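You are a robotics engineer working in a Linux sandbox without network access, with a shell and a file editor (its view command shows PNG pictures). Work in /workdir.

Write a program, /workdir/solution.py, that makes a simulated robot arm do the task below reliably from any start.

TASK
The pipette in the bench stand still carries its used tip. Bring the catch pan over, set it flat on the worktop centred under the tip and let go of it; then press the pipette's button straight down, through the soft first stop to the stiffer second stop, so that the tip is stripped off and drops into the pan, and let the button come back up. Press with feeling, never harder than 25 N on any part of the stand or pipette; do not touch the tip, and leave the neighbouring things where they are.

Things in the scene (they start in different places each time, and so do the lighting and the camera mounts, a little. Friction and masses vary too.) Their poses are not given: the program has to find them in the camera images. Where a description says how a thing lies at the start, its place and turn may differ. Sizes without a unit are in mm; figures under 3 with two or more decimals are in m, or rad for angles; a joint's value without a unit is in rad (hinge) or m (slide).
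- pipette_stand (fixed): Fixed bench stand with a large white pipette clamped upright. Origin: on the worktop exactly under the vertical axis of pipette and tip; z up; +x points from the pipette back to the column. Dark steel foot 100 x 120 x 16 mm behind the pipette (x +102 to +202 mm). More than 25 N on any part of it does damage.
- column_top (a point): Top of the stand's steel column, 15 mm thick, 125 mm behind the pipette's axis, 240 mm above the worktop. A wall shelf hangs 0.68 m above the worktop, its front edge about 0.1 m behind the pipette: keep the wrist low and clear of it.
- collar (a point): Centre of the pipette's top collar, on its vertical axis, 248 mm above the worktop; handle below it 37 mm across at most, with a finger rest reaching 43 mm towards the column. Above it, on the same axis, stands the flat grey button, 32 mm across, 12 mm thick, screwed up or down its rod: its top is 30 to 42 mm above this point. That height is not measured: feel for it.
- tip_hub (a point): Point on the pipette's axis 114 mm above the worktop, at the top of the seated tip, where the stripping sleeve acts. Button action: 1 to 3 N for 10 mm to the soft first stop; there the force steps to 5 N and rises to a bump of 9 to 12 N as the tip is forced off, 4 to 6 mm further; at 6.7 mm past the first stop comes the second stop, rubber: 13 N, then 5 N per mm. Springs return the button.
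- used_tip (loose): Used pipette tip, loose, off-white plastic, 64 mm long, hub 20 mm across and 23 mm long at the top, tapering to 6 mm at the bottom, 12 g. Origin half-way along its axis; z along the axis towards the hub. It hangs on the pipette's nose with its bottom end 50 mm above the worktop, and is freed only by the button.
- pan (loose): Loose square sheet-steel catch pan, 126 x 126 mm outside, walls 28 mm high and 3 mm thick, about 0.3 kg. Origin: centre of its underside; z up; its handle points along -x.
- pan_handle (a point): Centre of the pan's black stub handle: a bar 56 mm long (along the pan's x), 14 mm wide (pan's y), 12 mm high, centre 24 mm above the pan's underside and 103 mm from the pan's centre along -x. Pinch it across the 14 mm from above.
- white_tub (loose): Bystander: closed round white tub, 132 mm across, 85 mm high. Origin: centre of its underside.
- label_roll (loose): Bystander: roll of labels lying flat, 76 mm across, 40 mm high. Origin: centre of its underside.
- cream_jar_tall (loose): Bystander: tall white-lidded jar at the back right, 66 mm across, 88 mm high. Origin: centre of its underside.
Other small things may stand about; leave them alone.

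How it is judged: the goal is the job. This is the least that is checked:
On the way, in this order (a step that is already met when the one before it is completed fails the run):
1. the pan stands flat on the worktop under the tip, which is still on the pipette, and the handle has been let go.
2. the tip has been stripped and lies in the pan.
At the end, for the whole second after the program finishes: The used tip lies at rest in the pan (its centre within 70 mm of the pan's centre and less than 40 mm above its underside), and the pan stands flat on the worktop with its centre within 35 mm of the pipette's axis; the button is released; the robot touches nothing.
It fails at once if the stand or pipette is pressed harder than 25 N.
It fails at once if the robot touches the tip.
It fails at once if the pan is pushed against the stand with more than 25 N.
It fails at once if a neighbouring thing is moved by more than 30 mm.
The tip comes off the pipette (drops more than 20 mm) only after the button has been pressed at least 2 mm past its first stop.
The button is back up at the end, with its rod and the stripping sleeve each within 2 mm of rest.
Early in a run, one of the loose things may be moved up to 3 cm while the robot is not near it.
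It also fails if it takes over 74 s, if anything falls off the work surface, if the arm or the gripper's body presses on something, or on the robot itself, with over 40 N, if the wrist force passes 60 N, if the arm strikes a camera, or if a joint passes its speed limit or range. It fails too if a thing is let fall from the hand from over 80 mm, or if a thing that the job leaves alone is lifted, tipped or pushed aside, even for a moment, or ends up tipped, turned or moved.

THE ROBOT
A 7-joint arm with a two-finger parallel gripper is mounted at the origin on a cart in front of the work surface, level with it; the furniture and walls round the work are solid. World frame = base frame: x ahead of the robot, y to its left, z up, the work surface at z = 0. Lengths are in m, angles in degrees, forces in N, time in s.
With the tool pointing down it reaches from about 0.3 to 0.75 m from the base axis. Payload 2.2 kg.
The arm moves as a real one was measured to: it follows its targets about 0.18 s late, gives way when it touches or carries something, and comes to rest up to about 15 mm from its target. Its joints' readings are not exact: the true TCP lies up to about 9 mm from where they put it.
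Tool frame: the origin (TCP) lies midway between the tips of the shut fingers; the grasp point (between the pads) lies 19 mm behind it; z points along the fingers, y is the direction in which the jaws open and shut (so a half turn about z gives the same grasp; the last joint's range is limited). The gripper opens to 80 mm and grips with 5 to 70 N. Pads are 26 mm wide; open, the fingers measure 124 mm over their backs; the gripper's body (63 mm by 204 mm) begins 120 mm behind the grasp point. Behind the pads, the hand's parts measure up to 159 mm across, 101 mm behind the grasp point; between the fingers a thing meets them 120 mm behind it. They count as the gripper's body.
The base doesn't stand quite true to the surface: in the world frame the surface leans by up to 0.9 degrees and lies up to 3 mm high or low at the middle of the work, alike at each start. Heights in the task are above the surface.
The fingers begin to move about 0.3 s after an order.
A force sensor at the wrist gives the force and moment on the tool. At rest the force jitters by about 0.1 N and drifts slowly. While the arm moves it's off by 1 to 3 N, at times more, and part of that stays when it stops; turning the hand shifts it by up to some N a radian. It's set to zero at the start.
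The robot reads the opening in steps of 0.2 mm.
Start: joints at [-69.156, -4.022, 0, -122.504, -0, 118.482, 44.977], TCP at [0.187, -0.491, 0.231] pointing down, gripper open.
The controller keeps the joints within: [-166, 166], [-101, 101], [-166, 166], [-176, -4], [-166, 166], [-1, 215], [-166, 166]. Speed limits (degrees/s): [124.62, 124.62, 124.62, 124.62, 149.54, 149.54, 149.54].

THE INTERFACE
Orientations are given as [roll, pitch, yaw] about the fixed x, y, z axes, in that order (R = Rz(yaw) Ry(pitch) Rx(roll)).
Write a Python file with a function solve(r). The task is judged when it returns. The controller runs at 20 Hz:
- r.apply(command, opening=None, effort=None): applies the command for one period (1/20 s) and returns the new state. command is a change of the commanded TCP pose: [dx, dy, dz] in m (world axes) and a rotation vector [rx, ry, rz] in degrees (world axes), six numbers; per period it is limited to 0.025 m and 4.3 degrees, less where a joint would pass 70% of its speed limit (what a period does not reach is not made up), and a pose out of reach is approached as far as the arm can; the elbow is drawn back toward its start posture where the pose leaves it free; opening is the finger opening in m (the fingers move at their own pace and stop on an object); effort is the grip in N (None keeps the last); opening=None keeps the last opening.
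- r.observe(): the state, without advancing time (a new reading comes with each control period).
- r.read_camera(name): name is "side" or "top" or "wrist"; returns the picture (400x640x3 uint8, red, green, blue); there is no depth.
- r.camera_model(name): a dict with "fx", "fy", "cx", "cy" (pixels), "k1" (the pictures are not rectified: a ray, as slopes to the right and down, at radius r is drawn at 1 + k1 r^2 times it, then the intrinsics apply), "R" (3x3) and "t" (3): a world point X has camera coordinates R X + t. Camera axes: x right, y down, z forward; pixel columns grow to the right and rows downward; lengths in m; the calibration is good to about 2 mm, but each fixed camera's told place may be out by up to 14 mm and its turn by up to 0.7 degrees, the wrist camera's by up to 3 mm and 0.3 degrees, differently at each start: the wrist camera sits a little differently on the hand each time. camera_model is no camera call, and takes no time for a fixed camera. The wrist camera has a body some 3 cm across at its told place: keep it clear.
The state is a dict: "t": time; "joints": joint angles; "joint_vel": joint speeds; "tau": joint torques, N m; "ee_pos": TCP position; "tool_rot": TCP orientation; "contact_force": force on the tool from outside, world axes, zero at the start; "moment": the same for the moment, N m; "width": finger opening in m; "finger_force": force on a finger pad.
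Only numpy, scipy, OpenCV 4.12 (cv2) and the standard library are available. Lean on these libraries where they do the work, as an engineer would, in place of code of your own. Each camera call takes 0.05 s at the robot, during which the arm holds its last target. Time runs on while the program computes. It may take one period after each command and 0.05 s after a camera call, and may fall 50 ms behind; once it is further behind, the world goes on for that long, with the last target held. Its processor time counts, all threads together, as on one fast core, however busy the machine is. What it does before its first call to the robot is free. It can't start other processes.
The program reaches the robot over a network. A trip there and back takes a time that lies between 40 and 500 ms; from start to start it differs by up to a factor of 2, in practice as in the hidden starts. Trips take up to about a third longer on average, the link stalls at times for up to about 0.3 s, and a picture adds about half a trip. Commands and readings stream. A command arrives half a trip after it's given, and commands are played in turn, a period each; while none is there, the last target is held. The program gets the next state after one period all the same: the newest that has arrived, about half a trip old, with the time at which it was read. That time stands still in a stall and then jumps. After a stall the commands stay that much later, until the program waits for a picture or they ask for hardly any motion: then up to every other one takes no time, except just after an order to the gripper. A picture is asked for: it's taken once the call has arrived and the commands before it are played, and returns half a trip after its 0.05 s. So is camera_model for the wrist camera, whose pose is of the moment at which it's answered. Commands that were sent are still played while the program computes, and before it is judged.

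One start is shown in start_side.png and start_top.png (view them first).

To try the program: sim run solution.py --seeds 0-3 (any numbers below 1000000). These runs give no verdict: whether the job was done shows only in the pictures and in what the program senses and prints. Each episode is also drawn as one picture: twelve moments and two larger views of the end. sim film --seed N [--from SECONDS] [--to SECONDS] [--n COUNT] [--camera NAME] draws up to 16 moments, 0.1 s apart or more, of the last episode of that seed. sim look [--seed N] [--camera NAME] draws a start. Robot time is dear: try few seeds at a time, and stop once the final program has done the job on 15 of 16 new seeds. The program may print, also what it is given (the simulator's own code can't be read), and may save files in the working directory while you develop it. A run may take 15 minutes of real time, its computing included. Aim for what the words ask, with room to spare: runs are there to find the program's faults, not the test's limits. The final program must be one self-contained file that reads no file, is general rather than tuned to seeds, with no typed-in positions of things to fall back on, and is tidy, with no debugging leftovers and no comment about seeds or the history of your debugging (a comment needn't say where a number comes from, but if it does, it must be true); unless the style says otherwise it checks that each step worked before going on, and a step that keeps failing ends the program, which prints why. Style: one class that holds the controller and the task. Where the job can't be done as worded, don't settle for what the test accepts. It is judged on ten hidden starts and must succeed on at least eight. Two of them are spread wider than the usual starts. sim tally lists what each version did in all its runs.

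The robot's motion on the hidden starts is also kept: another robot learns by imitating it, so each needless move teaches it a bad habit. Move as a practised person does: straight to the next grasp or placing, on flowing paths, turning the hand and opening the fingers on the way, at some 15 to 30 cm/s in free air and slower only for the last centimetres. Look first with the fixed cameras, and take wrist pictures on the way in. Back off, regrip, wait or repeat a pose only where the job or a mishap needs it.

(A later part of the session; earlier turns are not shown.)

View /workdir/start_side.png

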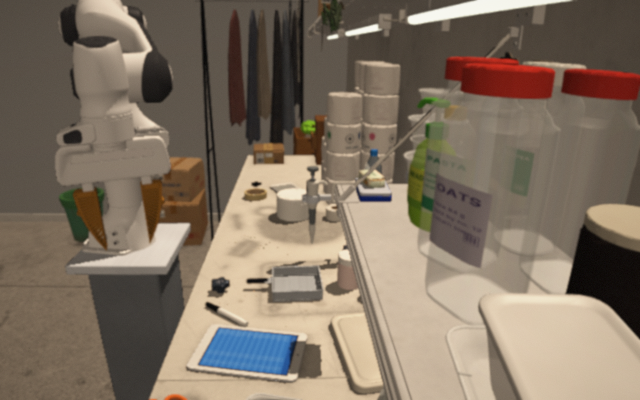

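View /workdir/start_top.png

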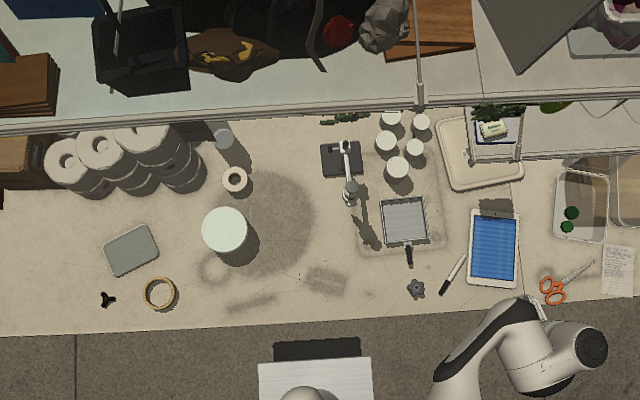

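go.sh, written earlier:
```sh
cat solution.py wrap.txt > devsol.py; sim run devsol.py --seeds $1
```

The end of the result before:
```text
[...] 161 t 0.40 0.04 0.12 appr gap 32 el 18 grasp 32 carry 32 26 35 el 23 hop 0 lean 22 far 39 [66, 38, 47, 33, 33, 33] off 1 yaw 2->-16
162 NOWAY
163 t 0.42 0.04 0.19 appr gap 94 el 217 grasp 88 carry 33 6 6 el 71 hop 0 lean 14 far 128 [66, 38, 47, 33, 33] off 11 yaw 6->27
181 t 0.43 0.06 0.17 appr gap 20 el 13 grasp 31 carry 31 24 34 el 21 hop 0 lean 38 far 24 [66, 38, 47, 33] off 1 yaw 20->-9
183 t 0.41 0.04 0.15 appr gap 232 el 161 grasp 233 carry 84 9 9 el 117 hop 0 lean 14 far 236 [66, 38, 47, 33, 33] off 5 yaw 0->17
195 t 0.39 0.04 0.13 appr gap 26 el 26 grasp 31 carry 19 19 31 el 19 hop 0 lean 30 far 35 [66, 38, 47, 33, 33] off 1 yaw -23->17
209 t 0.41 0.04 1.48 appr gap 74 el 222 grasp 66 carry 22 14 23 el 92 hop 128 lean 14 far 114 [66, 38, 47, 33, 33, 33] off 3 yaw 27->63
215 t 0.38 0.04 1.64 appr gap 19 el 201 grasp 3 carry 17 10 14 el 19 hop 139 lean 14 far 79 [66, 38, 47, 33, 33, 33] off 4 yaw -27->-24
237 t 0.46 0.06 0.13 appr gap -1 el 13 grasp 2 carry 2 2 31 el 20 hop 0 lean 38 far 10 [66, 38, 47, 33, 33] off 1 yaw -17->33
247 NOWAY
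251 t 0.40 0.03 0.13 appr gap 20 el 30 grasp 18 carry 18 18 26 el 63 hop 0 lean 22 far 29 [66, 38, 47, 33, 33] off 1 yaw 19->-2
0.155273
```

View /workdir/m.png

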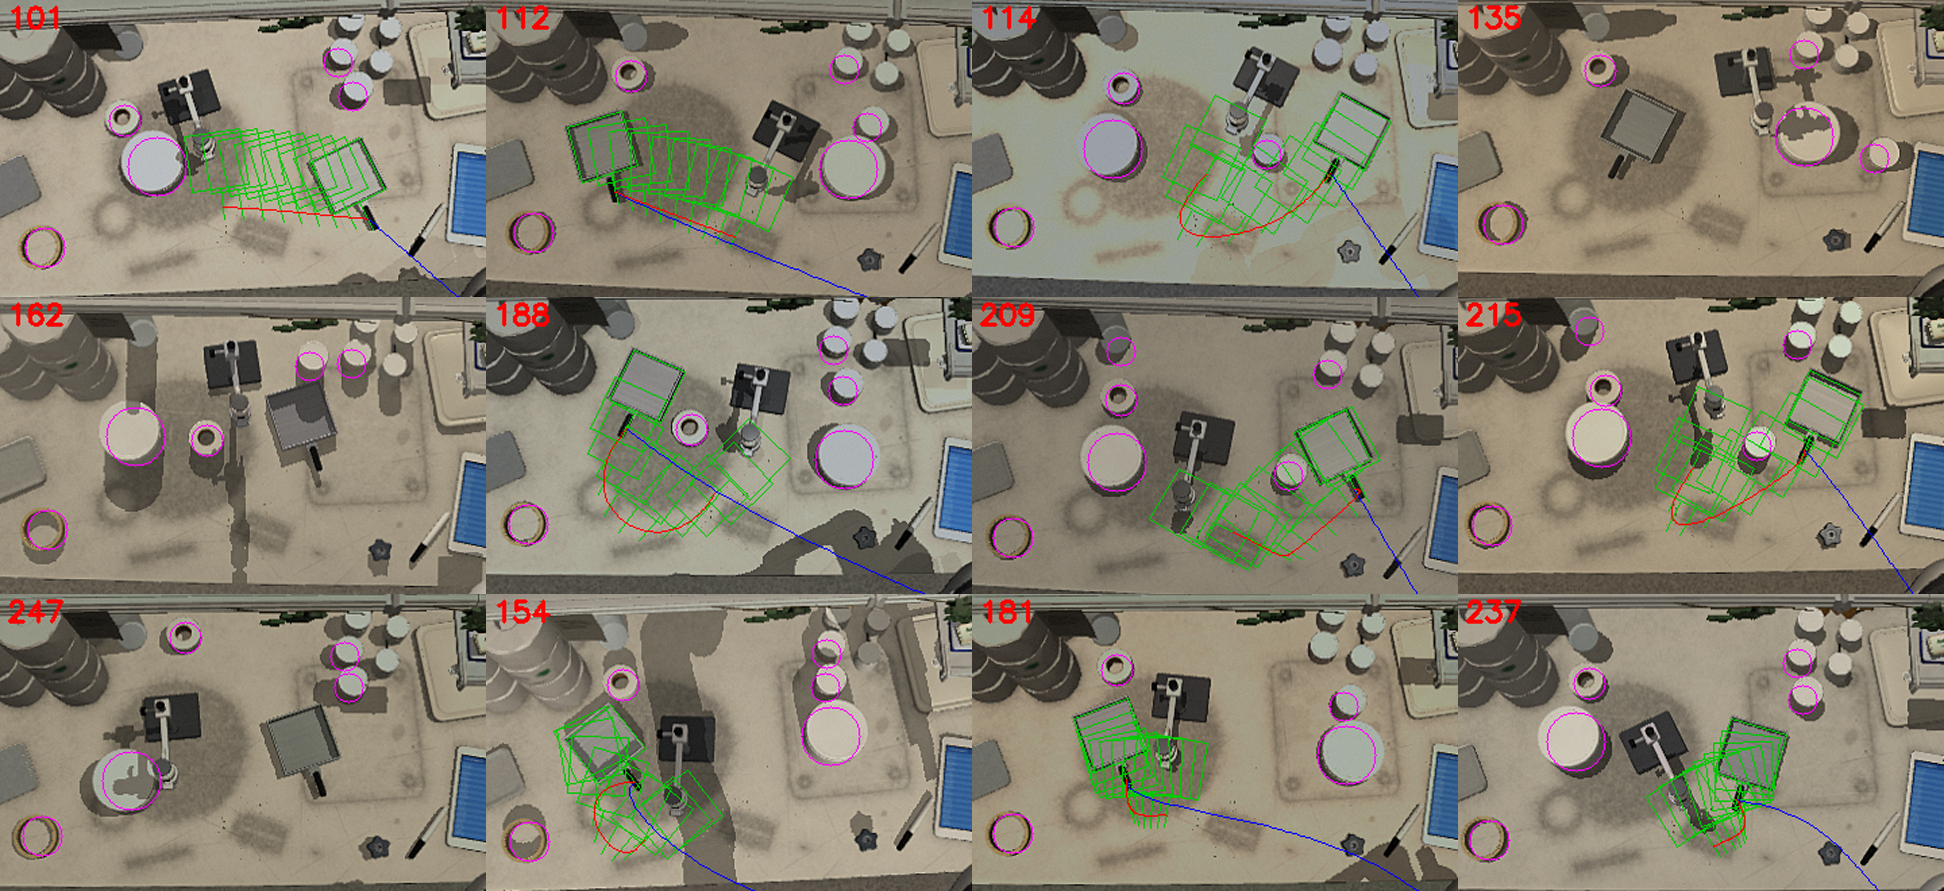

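```bash
cd /workdir && cat solution.py; cat go.sh; cat chk.py; sim tally
```

```text
"""Set the catch pan under the pipette, then strip the used tip into it.

Lengths are in m, angles in rad, forces in N.
A thing's pose is [x, y, z, yaw]. A hand pose is [x, y, z, yaw, lean, roll] of the TCP,
where lean tips the wrist back towards the robot.
"""
import cv2
import numpy as np
from scipy.interpolate import BPoly, interp1d
from scipy.ndimage import maximum_filter
from scipy.optimize import least_squares, minimize
from scipy.spatial.transform import Rotation

# The things
PAN_HALF, PAN_WALL, PAN_HEIGHT = 0.063, 0.003, 0.028
HANDLE_X, HANDLE_HALF, HANDLE_Z = (-0.131, -0.075), 0.007, 0.024
FOOT_X, FOOT_HALF, FOOT_HEIGHT = (0.102, 0.202), 0.060, 0.016
COLUMN_X, COLUMN_CAP, COLUMN_HEIGHT = 0.125, 0.008, 0.240
CLAMP_Z, CLAMP_ARM_HALF = 0.188, 0.006
TIP_RADIUS, TIP_Z = 0.010, 0.050
BUTTON_RADIUS, BUTTON_DEPTH, BUTTON_Z = 0.0155, 0.010, 0.284
# Round things: radius, height, the circles on top as (radius, shade), how many to look for, least score
ROUND_THINGS = ((0.066, 0.085, ((0.066, -1),), 1, 0.30),  # tub
                (0.038, 0.040, ((0.038, -1), (0.019, 1)), 1, 0.40),  # label roll
                (0.047, 0.025, ((0.048, 1), (0.037, -1)), 1, 0.45),  # ring of tape
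                (0.033, 0.088, ((0.032, -1),), 6, 0.50))  # jars
SEARCH_X, SEARCH_Y = (0.28, 0.86), (-0.50, 0.50)

# The robot
PERIOD = 0.05
ARM_LAG = 0.18
ARM_STIFFNESS = 900.0  # N/m, on the high side
ARM_SLACK = 0.004  # friction leaves the hand about this far short of its target
PAN_SAG = 0.009  # extra lift that the hand needs to bear the pan
PRESS_CREEP = 0.001  # m/N that the leaning hand creeps forward as it presses down
LINKS = ((0, 0.333, 0), (0, 0, -90), (0, 0.316, 90), (0.0825, 0, 90), (-0.0825, 0.384, -90), (0, 0, 90),
         (0.088, 0.312, 90))  # modified Denavit-Hartenberg a, d, alpha (degrees), out to the TCP
SHOULDER_Z, WRIST_BACK, WRIST_OFFSET, TIGHTEST_FOLD = 0.333, 0.312, 0.088, 0.201
FINGERTIP_HALF = 0.011
POSE_SCALE = np.array([1, 1, 1, 0.25, 0.25, 0.25])  # weighs angles against lengths

# The way the job is done
GRIP_LEANS = np.radians([14, 22, 30, 38])  # even the least keeps the wrist camera off the pipette's clamp
PRESS_LEAN = np.radians(22)  # keeps the wrist away from the shelf
GRIP_AT = np.array([-0.105, 0.0, 0.0])  # the point under the TCP, in the pan's frame
FINGERTIP_ROOM = 0.0075  # between the gripping fingertips and the worktop
GRIP_OPENING, GRIP_FORCE = 0.048, 70.0
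FAR_LOOK, NEAR_LOOK = 0.16, 0.055  # heights above the grip for wrist pictures
LIFT = 0.011  # half of the room between the pan's rim and the tip
# Gaits: TCP speed, joint speed, time taken to slow down
AIR, CLOSE, CARRY, EASY = (0.27, 0.95, 0.7), (0.09, 0.5, 0.7), (0.20, 0.75, 0.9), (0.13, 0.75, 0.6)
AIR_MARGIN, CARRY_MARGIN = 0.07, 0.035  # clearances that paths aim for
TOP_CAMERA_ERROR = 0.035
FIRST_STOP_FORCE, SECOND_STOP_FORCE, PRESS_FORCE = 4.0, 16.5, 19.0
LEAST_STRIP_TRAVEL = 0.004
PRESS_FROM = np.array([-0.005, 0.0, 0.016])  # from the button's top; short of centre, as the fingers creep forward
MOST_PLANNED_OFFSET, PLACING_ERROR, MOST_OFFSET = 0.020, 0.022, 0.032  # of the pan from the pipette's axis
TRIES = 3


class TipStripper:
    """The controller and the task."""

    def __init__(self, robot):
        self.r = robot
        self.top_cam = robot.camera_model("top")
        started = robot.observe()["t"]
        self.first_picture = robot.read_camera("top")
        asked = robot.observe()["t"]
        self.wrist_cam = robot.camera_model("wrist")
        self.state = robot.observe()
        trip = max(min(asked - started - PERIOD, self.state["t"] - asked), 0)  # either call may have met a stall
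        self.lag = int(round((trip + ARM_LAG) / PERIOD))  # periods from a command to its reading
        tool = self.tool_rotation()
        self.cam_turn = self.wrist_cam["R"] @ tool
        self.cam_place = tool.T @ (self.eye_of(self.wrist_cam) - self.state["ee_pos"])

        self.goal = self.hand_pose()  # where the hand should be
        self.bias = np.zeros(6)  # learnt correction to the goal
        self.slack = np.zeros(3)  # lead in the direction of travel, against friction
        self.aims = [self.goal.copy()]  # goal plus bias, for each period so far
        self.last_goal, self.last_command = self.goal.copy(), self.goal.copy()
        self.joint_steps = [np.zeros(7)]  # what each command is expected to do to the joints
        self.stale = 0  # periods since the last fresh reading
        self.backlog = 0  # periods by which a stall has left the commands late
        self.forces = [self.state["contact_force"]]

        self.pan = self.stand = self.button = None
        self.lean = GRIP_LEANS[0]
        self.planned_offset = 0.0  # how far a neighbour keeps the pan off the pipette's axis
        self.things = []  # the round bystanders
        self.top_offset = np.zeros(4)  # from where the top camera sees things to where the hand finds them

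    # ------------------------------------------------------------------ the task

    def run(self):
        self.survey()
        self.attempt("placing the pan", self.place_pan)
        self.attempt("stripping the tip", self.strip_tip)

    @staticmethod
    def attempt(name, step):
        """Repeat a step until it works. A step returns what went wrong, or None."""
        for _ in range(TRIES):
            fault = step()
            if fault is None:
                return
            print(f"{name}: {fault}")
        raise RuntimeError(f"{name} failed {TRIES} times")

    def survey(self):
        """Find the pan, the stand and the bystanders in the top camera's picture."""
        view = self.make_view(self.first_picture, self.top_cam)
        pan_plan = np.vstack([self.outline(*HANDLE_X, HANDLE_HALF, HANDLE_Z, 1, 2.0),
                              self.outline(-0.065, 0.065, 0.065, HANDLE_Z, 1, 0.5),
                              self.outline(-0.056, 0.056, 0.056, HANDLE_Z, -1, 0.5)])
        foot_plan = self.outline(*FOOT_X, FOOT_HALF, FOOT_HEIGHT / 2, 1, 1.0)
        self.pan = self.find("pan", view, self.pan_edges, pan_plan, 90)
        self.stand = self.find("stand", view, self.stand_edges, foot_plan, 52.5)
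        for radius, height, circles, count, least in ROUND_THINGS:
            edges = np.vstack([self.circle(0, height, *circle, 32) for circle in circles])
            for guess in self.candidates(view, edges, [0.0], count):
                pose, score = self.fit(view, lambda eye: edges, guess, 0.003)
                taken = [self.pan] + [thing["pose"] for thing in self.things]
                if score < least or min(np.linalg.norm((pose - other)[:2]) for other in taken) < 0.05:
                    continue
                room = np.linalg.norm((pose - self.stand)[:2]) - radius - PAN_HALF
                if room < 0 and count > 1 and score < 0.6:
                    continue  # the stand and its shadow can enclose a patch that looks faintly like a lid
                if room < -MOST_OFFSET:
                    raise RuntimeError("a thing that must be left alone stands where the pan has to go")
                self.things.append(dict(pose=pose, radius=radius, height=height, edges=edges, score=score))

    def place_pan(self):
        return self.grasp_pan() or self.carry_pan() or self.check_pan(self.look_at_button())

    def grasp_pan(self):
        """Come down on the handle by sight and pinch it."""
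        self.choose_lean()
        direct = self.plan(self.grip_pose(self.pan, NEAR_LOOK))
        tight = self.clearance(direct, self.obstacles(), GRIP_OPENING, False).min() < TOP_CAMERA_ERROR
        if tight and self.button is None:
            pan = self.look_at_pan(FAR_LOOK)
            if pan is not None:
                self.register(pan)
                self.choose_lean()
        pan = self.look_at_pan(NEAR_LOOK)
        if pan is None:
            self.pan = self.look_at_pan(FAR_LOOK, self.pan)
            return "the wrist camera does not see the pan"
        above = self.grip_pose(pan, 0.7 * NEAR_LOOK)
        path = self.curve([self.goal, above, above, self.grip_pose(pan)])
        if not self.follow(path, CLOSE, guard=8.0):
            self.pan = pan
            return "the hand met something on its way down to the handle"

        self.step(opening=0.0, effort=GRIP_FORCE)
        if self.button is None:
            self.register(pan)
        self.pan = pan
        self.wait_until(lambda: self.state["finger_force"] > GRIP_FORCE / 2 or self.state["width"] < 0.004, 3.0)
        if not self.holding():
            self.let_go()
            return "the fingers missed the handle"
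        return None

    def look_at_pan(self, height, otherwise=None):
        """Go to a height above the handle and measure the pan from there."""
        self.follow(self.plan(self.grip_pose(self.pan, height)), AIR, opening=GRIP_OPENING)
        pan, score = self.fit(self.look(), self.pan_edges, self.pan, 0.063, turn=0.17, rise=0.016)
        return pan if score > 0.35 else otherwise

    def register(self, pan):
        """Carry the top camera's findings over to where the wrist camera sees the pan.

        A fresh top picture is used, because the pan or a bystander may have been moved.
        """
        view = self.make_view(self.r.read_camera("top"), self.top_cam)
        self.catch_up()
        expected = np.array([*(self.pan - self.top_offset)[:3], pan[3]])
        seen, score = self.fit(view, self.wall_edges, expected, 0.036, turn=0.02)
        offset = (pan - (seen if score > 0.3 else expected)) * [1, 1, 1, 0]
        for thing in self.things:
            expected = thing["pose"] - self.top_offset
            seen, score = self.fit(view, lambda eye: thing["edges"], expected, 0.033)
            thing["pose"] = (seen if score > 0.8 * thing["score"] else expected) + offset
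        self.stand = self.stand - self.top_offset + offset
        self.pan, self.top_offset = pan, offset

    def holding(self):
        return abs(self.state["width"] - 2 * HANDLE_HALF) < 0.006

    def carry_pan(self):
        self.anchor()
        route = self.plan_carry()
        if route is None:
            self.let_go()
            raise RuntimeError("there is no clear way for the pan to the pipette")
        self.planned_offset = np.linalg.norm((self.held_pan_pose(route[-1]) - self.stand)[:2])
        self.bias[2] += PAN_SAG
        arrived = self.follow(route, CARRY, guard=12.0, lift=LIFT)
        held, landed = self.holding(), self.set_down()
        self.let_go()
        self.bias[2] -= PAN_SAG
        self.pan = self.held_pan_pose(self.hand_pose())
        if not arrived:
            return "the pan met something on the way"
        if not held:
            return "the pan slipped out of the fingers"
        return None if landed else "the worktop was not felt under the pan"

    def set_down(self):
        """Lower the pan until the worktop takes its weight."""
        carrying, start = self.force(6)[2], self.goal[2]
        for _ in range(int(8 / PERIOD)):
            support, lowered = self.force()[2] - carrying, start - self.goal[2]
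            if support > 3.5 or lowered > LIFT + 0.03:
                return support > 3.5
            self.goal[2] -= PERIOD * (0.025 if lowered < LIFT else self.feeling_speed(7.5 - support))
            self.step(adapt=(1, 1, 0, 1, 0, 0))
        return False

    def let_go(self):
        self.step(opening=GRIP_OPENING, adapt=0)
        if not self.wait_until(lambda: self.state["width"] > 2 * HANDLE_HALF + 0.006, 3.0):
            raise RuntimeError("the fingers do not open")

    def look_at_button(self):
        """Come up in front of the button, shutting the fingers, and measure its place."""
        yaw = np.clip(self.goal[3], -0.5, 0.5)
        spot = self.to_world([*self.stand[:3], yaw], [-0.07, 0, BUTTON_Z + 0.04])
        end = np.array([*spot, yaw, PRESS_LEAN, 0])
        rise = self.goal + [0, 0, end[2] - self.goal[2], 0, 0, 0]
        path = self.curve([self.goal, (self.goal + rise) / 2, (rise + end) / 2, end])
        self.follow(path, AIR, shut_above=self.stand[2] + 0.07)
        view = self.look()
        head, score = self.fit(view, self.head_edges, self.stand, 0.036, turn=0.07)
        if score < 0.3:
            raise RuntimeError("the wrist camera does not see the button")
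        self.stand = head
        self.button = self.fit(view, self.button_edges, head, 0.003)[0][:3] + [0, 0, BUTTON_Z]
        return view

    def check_pan(self, view):
        """Compare the pan with the stand's foot: at one level, a slight tilt of the camera cancels."""
        foot = self.fit(view, self.foot_edges, self.stand, 0.018, turn=0.05)[0]
        expected = np.array([*(self.pan + foot - self.stand)[:2], foot[2], self.pan[3]])
        pan, score = self.fit(view, self.wall_edges, expected, 0.02, turn=0.04, rise=0.008)
        if score < 0.25:
            return "the pan is not to be seen where it was put down"
        off = np.linalg.norm((pan - foot)[:2])
        if off > min(self.planned_offset + PLACING_ERROR, MOST_OFFSET):
            return f"the pan stands {1000 * off:.0f} mm off the pipette's axis"
        return None

    def strip_tip(self):
        """Press the button with the lower corner of the shut fingertips, and let it up again."""
        yaw = self.goal[3]
        corner = FINGERTIP_HALF * np.array([np.cos(PRESS_LEAN), 0, np.sin(PRESS_LEAN)])
        ready = np.array([*self.to_world([*self.button, yaw], corner + PRESS_FROM), yaw, PRESS_LEAN, 0])
        over = ready + [0, 0, 0.025, 0, 0, 0]
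        self.follow(self.curve([self.goal, over, over, ready]), EASY)
        fault = self.press()
        self.follow(self.curve([self.goal, over]), CLOSE, adapt=0)
        if not self.wait_until(lambda: self.hand_pose()[2] > ready[2] + 0.008, 3.0):
            raise RuntimeError("the hand does not come off the button")
        if fault:
            self.look_at_button()
        return fault

    def press(self):
        """Push straight down to the second stop, ever slower as the force builds up."""
        free, first_stop, creep = self.force(6), None, 0.0
        forward = np.array([np.cos(self.goal[3]), np.sin(self.goal[3])])
        for _ in range(int(12 / PERIOD)):
            force, z = self.force() - free, self.hand_pose()[2]
            if first_stop is None and force[2] > FIRST_STOP_FORCE:
                first_stop = z
            if force[2] > SECOND_STOP_FORCE:
                return None if first_stop - z > LEAST_STRIP_TRAVEL else "the fingers met something rigid"
            if np.linalg.norm(force) > PRESS_FORCE + 1:
                return "the fingers are pushed aside"
            if z < self.button[2] - 0.032:
                return "the fingers missed the button"
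            self.goal[2] -= PERIOD * self.feeling_speed(PRESS_FORCE - force[2])
            more = 0.3 * max(PRESS_CREEP * force[2] - creep, 0)
            self.bias[:2] -= more * forward
            creep += more
            self.step(adapt=(1, 1, 0, 0, 0, 0) if force[2] < 2 else 0)
< truncated lines 290-498 >
... short path, clear of things and within the arm's reach."""
        gaps = self.clearance(path, obstacles, opening, with_pan).min(1)
        crowding = np.maximum(1 - gaps / (CARRY_MARGIN if with_pan else AIR_MARGIN), 0)
        cramping = np.maximum(1 - self.elbow_room(path) / 0.025, 0)
        strides = np.diff(path, axis=0)[:, :4] * [1, 1, 1, 0.2] * np.sqrt(len(path))
        return np.r_[strides.ravel(), 0.25 * crowding ** 2, 30 * np.maximum(0.008 - gaps, 0), 0.25 * cramping ** 2]

    def plan(self, end):
        """A path for the open hand, which keeps high and comes to its end from above."""
        obstacles = self.obstacles()
        inner = np.linspace(self.goal, end, 4)[1:3]
        inner[1] = 0.5 * (inner[1] + end)
        inner[:, 2] = np.maximum(inner[:, 2], end[2] + 0.3 * min(np.linalg.norm((end - self.goal)[:2]), 0.4))

        def bend(v, count=60):
            return self.curve([self.goal, *(inner + np.pad(v.reshape(2, 3), ((0, 0), (0, 3)))), end], count)

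        best = least_squares(lambda v: self.path_costs(bend(v, 24), obstacles, GRIP_OPENING, False),
                             np.zeros(6), bounds=([-0.2, -0.2, -1e-3] * 2, 0.2), x_scale=0.05,
                             ftol=1e-2, max_nfev=12)
        return bend(best.x)

    def plan_carry(self):
        """A path that brings the held pan under the tip: level if possible, else over what is in the way.

        Returns None if no clear path is found.
        """
        obstacles = self.obstacles()
        level = [(yaw, [[-0.03, 0, 0, 0]] * 2) for yaw in (-0.6, 0.6)]
        hops = [(yaw, [[0, 0, 0.2, 0], [-0.06, 0, 0.2, 0], [-0.1, side, 0.1, 0], [-0.1, side, 0, 0]])
                for yaw, side in ((-0.6, 0.15), (0.6, -0.15), (-0.6, -0.05), (0.6, 0.05))]
        for starts, rise in ((level, 1e-5), (hops, 0.3)):
            fits = [self.shape_carry(obstacles, yaw, np.array(nudges, float), rise) for yaw, nudges in starts]
            path = min(fits, key=lambda f: f[0])[1]
            gaps = self.clearance(path, obstacles, 2 * HANDLE_HALF, True)
            if (gaps > np.minimum(gaps[0], 0.004) - 0.003).all():
                return path
        return None

    def shape_carry(self, obstacles, yaw, nudges, rise):
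        """Optimise the pan's final place and yaw, and the [x, y, z, yaw] nudges of the path's control poses."""
        def route(v, count):
            end = self.grip_pose([*(self.stand[:2] + v[:2]), self.pan[2], v[2]])
            end[[2, 4, 5]] = self.goal[[2, 4, 5]]
            controls = np.linspace(self.goal, end, len(nudges) + 2)
            controls[1:-1, :4] += v[3:].reshape(-1, 4)
            return self.curve(controls, count)

        def costs(v):
            return np.r_[self.path_costs(route(v, 10 * len(nudges)), obstacles, 2 * HANDLE_HALF, True), 16 * v[:2]]

        most = np.r_[MOST_PLANNED_OFFSET, MOST_PLANNED_OFFSET, 1.1, [0.3, 0.3, rise, 1.0] * len(nudges)]
        least = -most * np.r_[1, 1, 1, [1, 1, 0, 1] * len(nudges)]
        best = least_squares(costs, np.r_[0, 0, yaw, nudges.ravel()], bounds=(least, most), x_scale=most,
                             ftol=1e-2, max_nfev=18)
        return best.cost, route(best.x, 80)

    # ------------------------------------------------------------------ edge models
    # An edge sample is [x, y, z, direction (3), shade, weight]. Shade is 1 where the picture
    # is darker on the edge's left, -1 where it is lighter, and in between where it may be either.

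    @staticmethod
    def line(a, b, shade=0, weight=1.0, step=0.007, inset=0.06):
        a, b = np.array(a, float), np.array(b, float)
        length = np.linalg.norm(b - a)
        u = np.linspace(inset, 1 - inset, max(3, int(length / step)))[:, None]
        return np.hstack([a + u * (b - a), np.tile([*(b - a) / length, shade, weight], (len(u), 1))])

    @staticmethod
    def circle(x, z, radius, shade, count):
        angle = np.linspace(0, 2 * np.pi, count, endpoint=False)
        c, s, one = np.cos(angle), np.sin(angle), np.ones(count)
        return np.column_stack([x + radius * c, radius * s, z * one, -s, c, 0 * one, shade * one, one])

    @staticmethod
    def sides(x0, x1, half):
        """The sides of a rectangle, anticlockwise: start, end and outward normal."""
        corners = np.array([[x0, -half], [x1, -half], [x1, half], [x0, half]])
        return zip(corners, np.roll(corners, -1, 0), np.array([[0, -1], [1, 0], [0, 1], [-1, 0]]))

    def outline(self, x0, x1, half, z, shade, weight, step=0.004, inset=0.06):
        return np.vstack([self.line([*a, z], [*b, z], shade, weight, step, inset)
                          for a, b, _ in self.sides(x0, x1, half)])

    def wall_edges(self, eye):
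        """The edges of the pan's walls as seen from a point in its own frame. A wall's face is mostly dark."""
        edges = []
        for half, floor, outward in ((PAN_HALF, 0.0, 1), (PAN_HALF - PAN_WALL, PAN_WALL, -1)):
            for a, b, normal in self.sides(-half, half, half):
                facing = outward * normal @ (eye[:2] - a) > 0.06 * eye[2]
                edges.append(self.line([*a, PAN_HEIGHT], [*b, PAN_HEIGHT], -0.4 * outward * facing))
                if facing:
                    edges.append(self.line([*a, floor], [*b, floor], 0.4 * outward, 0.5))
        return np.vstack(edges)

    def pan_edges(self, eye):
        edges = [self.wall_edges(eye)]
        for a, b, normal in self.sides(*HANDLE_X, HANDLE_HALF):
            z = HANDLE_Z - 0.003 * np.sign(normal @ (eye[:2] - a))
            edges.append(self.line([*a, z], [*b, z], 1, 2.0, 0.004))
        return np.vstack(edges)

    def foot_edges(self, eye):
        """The outline of the stand's foot."""
        edges = []
        for a, b, normal in self.sides(*FOOT_X, FOOT_HALF):
            z = 0.002 if normal @ (eye[:2] - a) > 0 else FOOT_HEIGHT - 0.002
            edges.append(self.line([*a, z], [*b, z], 1, step=0.005))
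        return np.vstack(edges)

    def button_edges(self, eye):
        """The rim of the button's top, and the lower rim on the side towards the eye."""
        top = self.circle(0, BUTTON_Z, BUTTON_RADIUS, 0, 36)
        lower = self.circle(0, BUTTON_Z - BUTTON_DEPTH, BUTTON_RADIUS, 1, 36)
        return np.vstack([top, lower[lower[:, :2] @ eye[:2] > 0]])

    def head_edges(self, eye):
        """The button, the clamp's arm and the top of the column."""
        return np.vstack([self.button_edges(eye), self.circle(COLUMN_X, COLUMN_HEIGHT, COLUMN_CAP, 1, 16),
                          self.line([0.05, -CLAMP_ARM_HALF, CLAMP_Z], [0.108, -CLAMP_ARM_HALF, CLAMP_Z], -1),
                          self.line([0.108, CLAMP_ARM_HALF, CLAMP_Z], [0.05, CLAMP_ARM_HALF, CLAMP_Z], -1)])

    def stand_edges(self, eye):
        return np.vstack([self.foot_edges(eye), self.head_edges(eye)[::2]])

    # ------------------------------------------------------------------ vision

    @staticmethod
    def yaw_matrix(yaw):
        c, s = np.cos(yaw), np.sin(yaw)
        return np.array([[c, -s, 0], [s, c, 0], [0, 0, 1]])

    def to_world(self, pose, points):
        return np.asarray(points) @ self.yaw_matrix(pose[3]).T + pose[:3]

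    @staticmethod
    def eye_of(cam):
        return -cam["R"].T @ cam["t"]

    @staticmethod
    def project(cam, points):
        c = points @ cam["R"].T + cam["t"]
        slope = c[..., :2] / np.maximum(c[..., 2:], 0.02)
        bend = 1 + cam["k1"] * np.minimum((slope ** 2).sum(-1, keepdims=True), 2.0)
        return slope * bend * [cam["fx"], cam["fy"]] + [cam["cx"], cam["cy"]]

    @staticmethod
    def gradient(grey, blur):
        """The brightness gradient, squashed so that faint and strong edges count nearly alike."""
        smooth = cv2.GaussianBlur(grey, (0, 0), blur)
        g = np.dstack([cv2.Scharr(smooth, -1, 1, 0), cv2.Scharr(smooth, -1, 0, 1)]) * np.float32(blur / 32)
        return g / (np.hypot(g[..., :1], g[..., 1:]) + np.float32(0.04))

    def make_view(self, image, cam):
        """A picture's edges at three degrees of blur, leaving out the orange fingers."""
        image = image.astype(np.float32)
        # Blue is favoured because it best tells white and grey things from the beige worktop.
        grey = np.log(image @ np.float32([0.1, 0.2, 0.7]) + 8)
        soft = cv2.blur(image, (3, 3))
        keep = cv2.erode((soft[..., 2] > 0.3 * soft[..., 0] - 4).astype(np.float32), np.ones((7, 7)))[..., None]
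        wide = max(1.3, 0.002 * cam["fx"] / self.eye_of(cam)[2])
        return dict(cam=cam, grey=grey, fields=[keep * self.gradient(grey, blur) for blur in (wide, 1.2, 0.7)])

    def candidates(self, view, edges, yaws, count, step=0.003):
        """The likeliest poses of a flat edge model anywhere on the worktop."""
        x, y = np.meshgrid(np.arange(*SEARCH_X, step), np.arange(*SEARCH_Y, step), indexing="ij")
        grid = self.project(view["cam"], np.dstack([x, y, np.full_like(x, edges[0, 2])])).astype(np.float32)
        plan = cv2.remap(view["grey"], grid, None, cv2.INTER_LINEAR, borderMode=cv2.BORDER_REPLICATE)
        along_y, along_x = cv2.split(self.gradient(plan, 0.9))
        half = int(np.linalg.norm(edges[:, :2], axis=1).max() / step) + 2
        scores = []
        for yaw in yaws:
            points, directions = edges[:, :3] @ self.yaw_matrix(yaw).T, edges[:, 3:6] @ self.yaw_matrix(yaw).T
            row, col = np.rint(points[:, :2] / step + half).astype(int).T
            kernel = np.zeros((2, 2 * half + 1, 2 * half + 1), np.float32)
            kernel[:, row, col] = directions[:, :2].T * edges[:, 6] * edges[:, 7]
            scores.append(cv2.filter2D(along_x, -1, kernel[1], borderType=cv2.BORDER_CONSTANT)
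                          - cv2.filter2D(along_y, -1, kernel[0], borderType=cv2.BORDER_CONSTANT))
        best, which = np.max(scores, 0), np.argmax(scores, 0)
        peaks = np.argwhere(best == maximum_filter(best, 11))
        peaks = peaks[np.argsort(-best[tuple(peaks.T)])[:count]]
        return [np.array([x[i, j], y[i, j], 0, yaws[which[i, j]]]) for i, j in peaks]

    def find(self, name, view, model, flat_edges, most_degrees):
        yaws = np.radians(np.arange(-most_degrees, most_degrees + 1, 7.5))
        fits = [self.fit(view, model, guess, 0.009, turn=0.12)
                for guess in self.candidates(view, flat_edges, yaws, 3)]
        pose, score = max(fits, key=lambda f: f[1])
        if score < 0.38:
            raise RuntimeError(f"the top camera does not see the {name}")
        return pose

    def edge_scores(self, field, cam, edges, pose, shifts=np.zeros((1, 2))):
        """How well (up to 1) the edges lie on the picture's, with the pose shifted by each [dx, dy]."""
        points = self.to_world(pose, edges[:, :3])
        nudges = [edges[:, 3:6] @ self.yaw_matrix(pose[3]).T, [1, 0, 0], [0, 1, 0]]
        pixels = self.project(cam, np.array([points] + [points + 1e-3 * np.asarray(d) for d in nudges]))
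        slopes = (1e3 * (pixels[1:] - pixels[0])).astype(np.float32)
        along = slopes[0] / np.linalg.norm(slopes[0], axis=1, keepdims=True)
        grid = pixels[0].astype(np.float32) + np.tensordot(shifts.astype(np.float32), slopes[1:], 1)
        g = cv2.remap(field, grid, None, cv2.INTER_LINEAR)
        across = g[..., 1] * along[:, 0] - g[..., 0] * along[:, 1]
        shade, weight = edges[:, 6:].T.astype(np.float32)
        return (across * shade + np.abs(across) * (1 - np.abs(shade))) @ weight / weight.sum()

    def fit(self, view, model, guess, reach, turn=0.0, rise=0.0):
        """The best pose of an edge model within a reach, a turn and a rise of the guess, and its score."""
        cam, eye, pose = view["cam"], self.eye_of(view["cam"]), np.array(guess, float)
        wide, middle, fine = view["fields"]

        def span(limit, step):
            return np.linspace(-limit, limit, 2 * int(np.ceil(limit / step)) + 1)

        grids = ((wide, 0.0035, reach, turn, 0), (middle, 0.0015, 0.0045, min(turn, 0.03), rise))
        for field, step, most_shift, most_turn, most_rise in grids:
            edges = model((eye - pose[:3]) @ self.yaw_matrix(pose[3]))
            sight = eye - self.to_world(pose, edges[:, :3].mean(0))
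            up = np.array([*sight / sight[2], 0])  # along the line of sight, so only the apparent size changes
            shifts = np.stack(np.meshgrid(*[span(most_shift, step)] * 2), -1).reshape(-1, 2)
            poses = [pose + [0, 0, 0, a] + h * up for a in span(most_turn, step / 0.08) for h in span(most_rise, 0.004)]
            scores = np.array([self.edge_scores(field, cam, edges, p, shifts) for p in poses])
            i, j = np.unravel_index(scores.argmax(), scores.shape)
            pose = poses[i] + [*shifts[j], 0, 0]

        moves = np.array([[0.001, 0, 0, 0], [0, 0.001, 0, 0], [0, 0, 0, 0.01], 0.002 * up])
        moves = moves[[True, True, turn > 0, rise > 0]]
        simplex = np.vstack([np.zeros(len(moves)), np.eye(len(moves))])
        best = minimize(lambda v: -self.edge_scores(fine, cam, edges, pose + v @ moves)[0], simplex[0],
                        method="Nelder-Mead", options=dict(initial_simplex=simplex, xatol=0.1, fatol=1e-3))
        return pose + best.x @ moves, -best.fun


def solve(r):
    try:
        TipStripper(r).run()
    except RuntimeError as error:
        print(f"Stopped: {error}")
cat solution.py wrap.txt > devsol.py; sim run devsol.py --seeds $1
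import pickle,numpy as np,glob
np.set_printoptions(precision=1,suppress=True,linewidth=220)
for f in sorted(glob.glob('logs/*')):
    L=pickle.load(open(f,'rb'));F=np.array([s['contact_force'] for s,*_ in L['steps']]);H=np.array([h for *_,h in L['steps']]);M={n:(a,b) for n,a,b in L['marks']}
    g=M['grasp_pan'][1];d=M['set_down'][0];p=M['press'];sm=np.array([np.median(F[max(i-1,0):i+2],0) for i in range(len(F))])
    print(f,'appr |F| %.1f'%np.linalg.norm(sm[:g],axis=1).max(),'carry Fxy %.1f'%np.linalg.norm(sm[g:d,:2],axis=1).max(),'Fz',sm[g+6:d:8,2],'lift',(H[g+6:d+5:6,2]-H[g,2])*1e3,'setdown Fz %.1f'%sm[d:M['let_go'][1],2].max(),'rise %.1f'%np.linalg.norm(sm[M['let_go'][1]+4:p[0]],axis=1).max())
    print('    press Fz',sm[p[0]:p[1]+6:4,2],'\n    z',H[p[0]:p[1]+6:4,2]*1e3)
version 1, probe.py: 1 runs, on seeds 0; peak wrist force 0 N, highest fall 0 mm, largest shift of a thing to be left alone 0 mm
version 2, explore.py: 1 runs, on seeds 0; peak wrist force 19 N, highest fall 0 mm, largest shift of a thing to be left alone 0 mm
version 3, devsol.py: 1 runs, on seeds 0; peak wrist force 18 N, highest fall 21 mm, largest shift of a thing to be left alone 12 mm
version 4, devsol.py: 4 runs, on seeds 0-3; peak wrist force 18 N, highest fall 32 mm, largest shift of a thing to be left alone 0 mm
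version 5, devsol.py: 4 runs, on seeds 1,4,15,27; peak wrist force 18 N, highest fall 28 mm, largest shift of a thing to be left alone 0 mm
version 6, devsol.py: 6 runs, on seeds 2,16,41,59,64-65; peak wrist force 18 N, highest fall 28 mm, largest shift of a thing to be left alone 0 mm
The program as it stands hasn't run.
```

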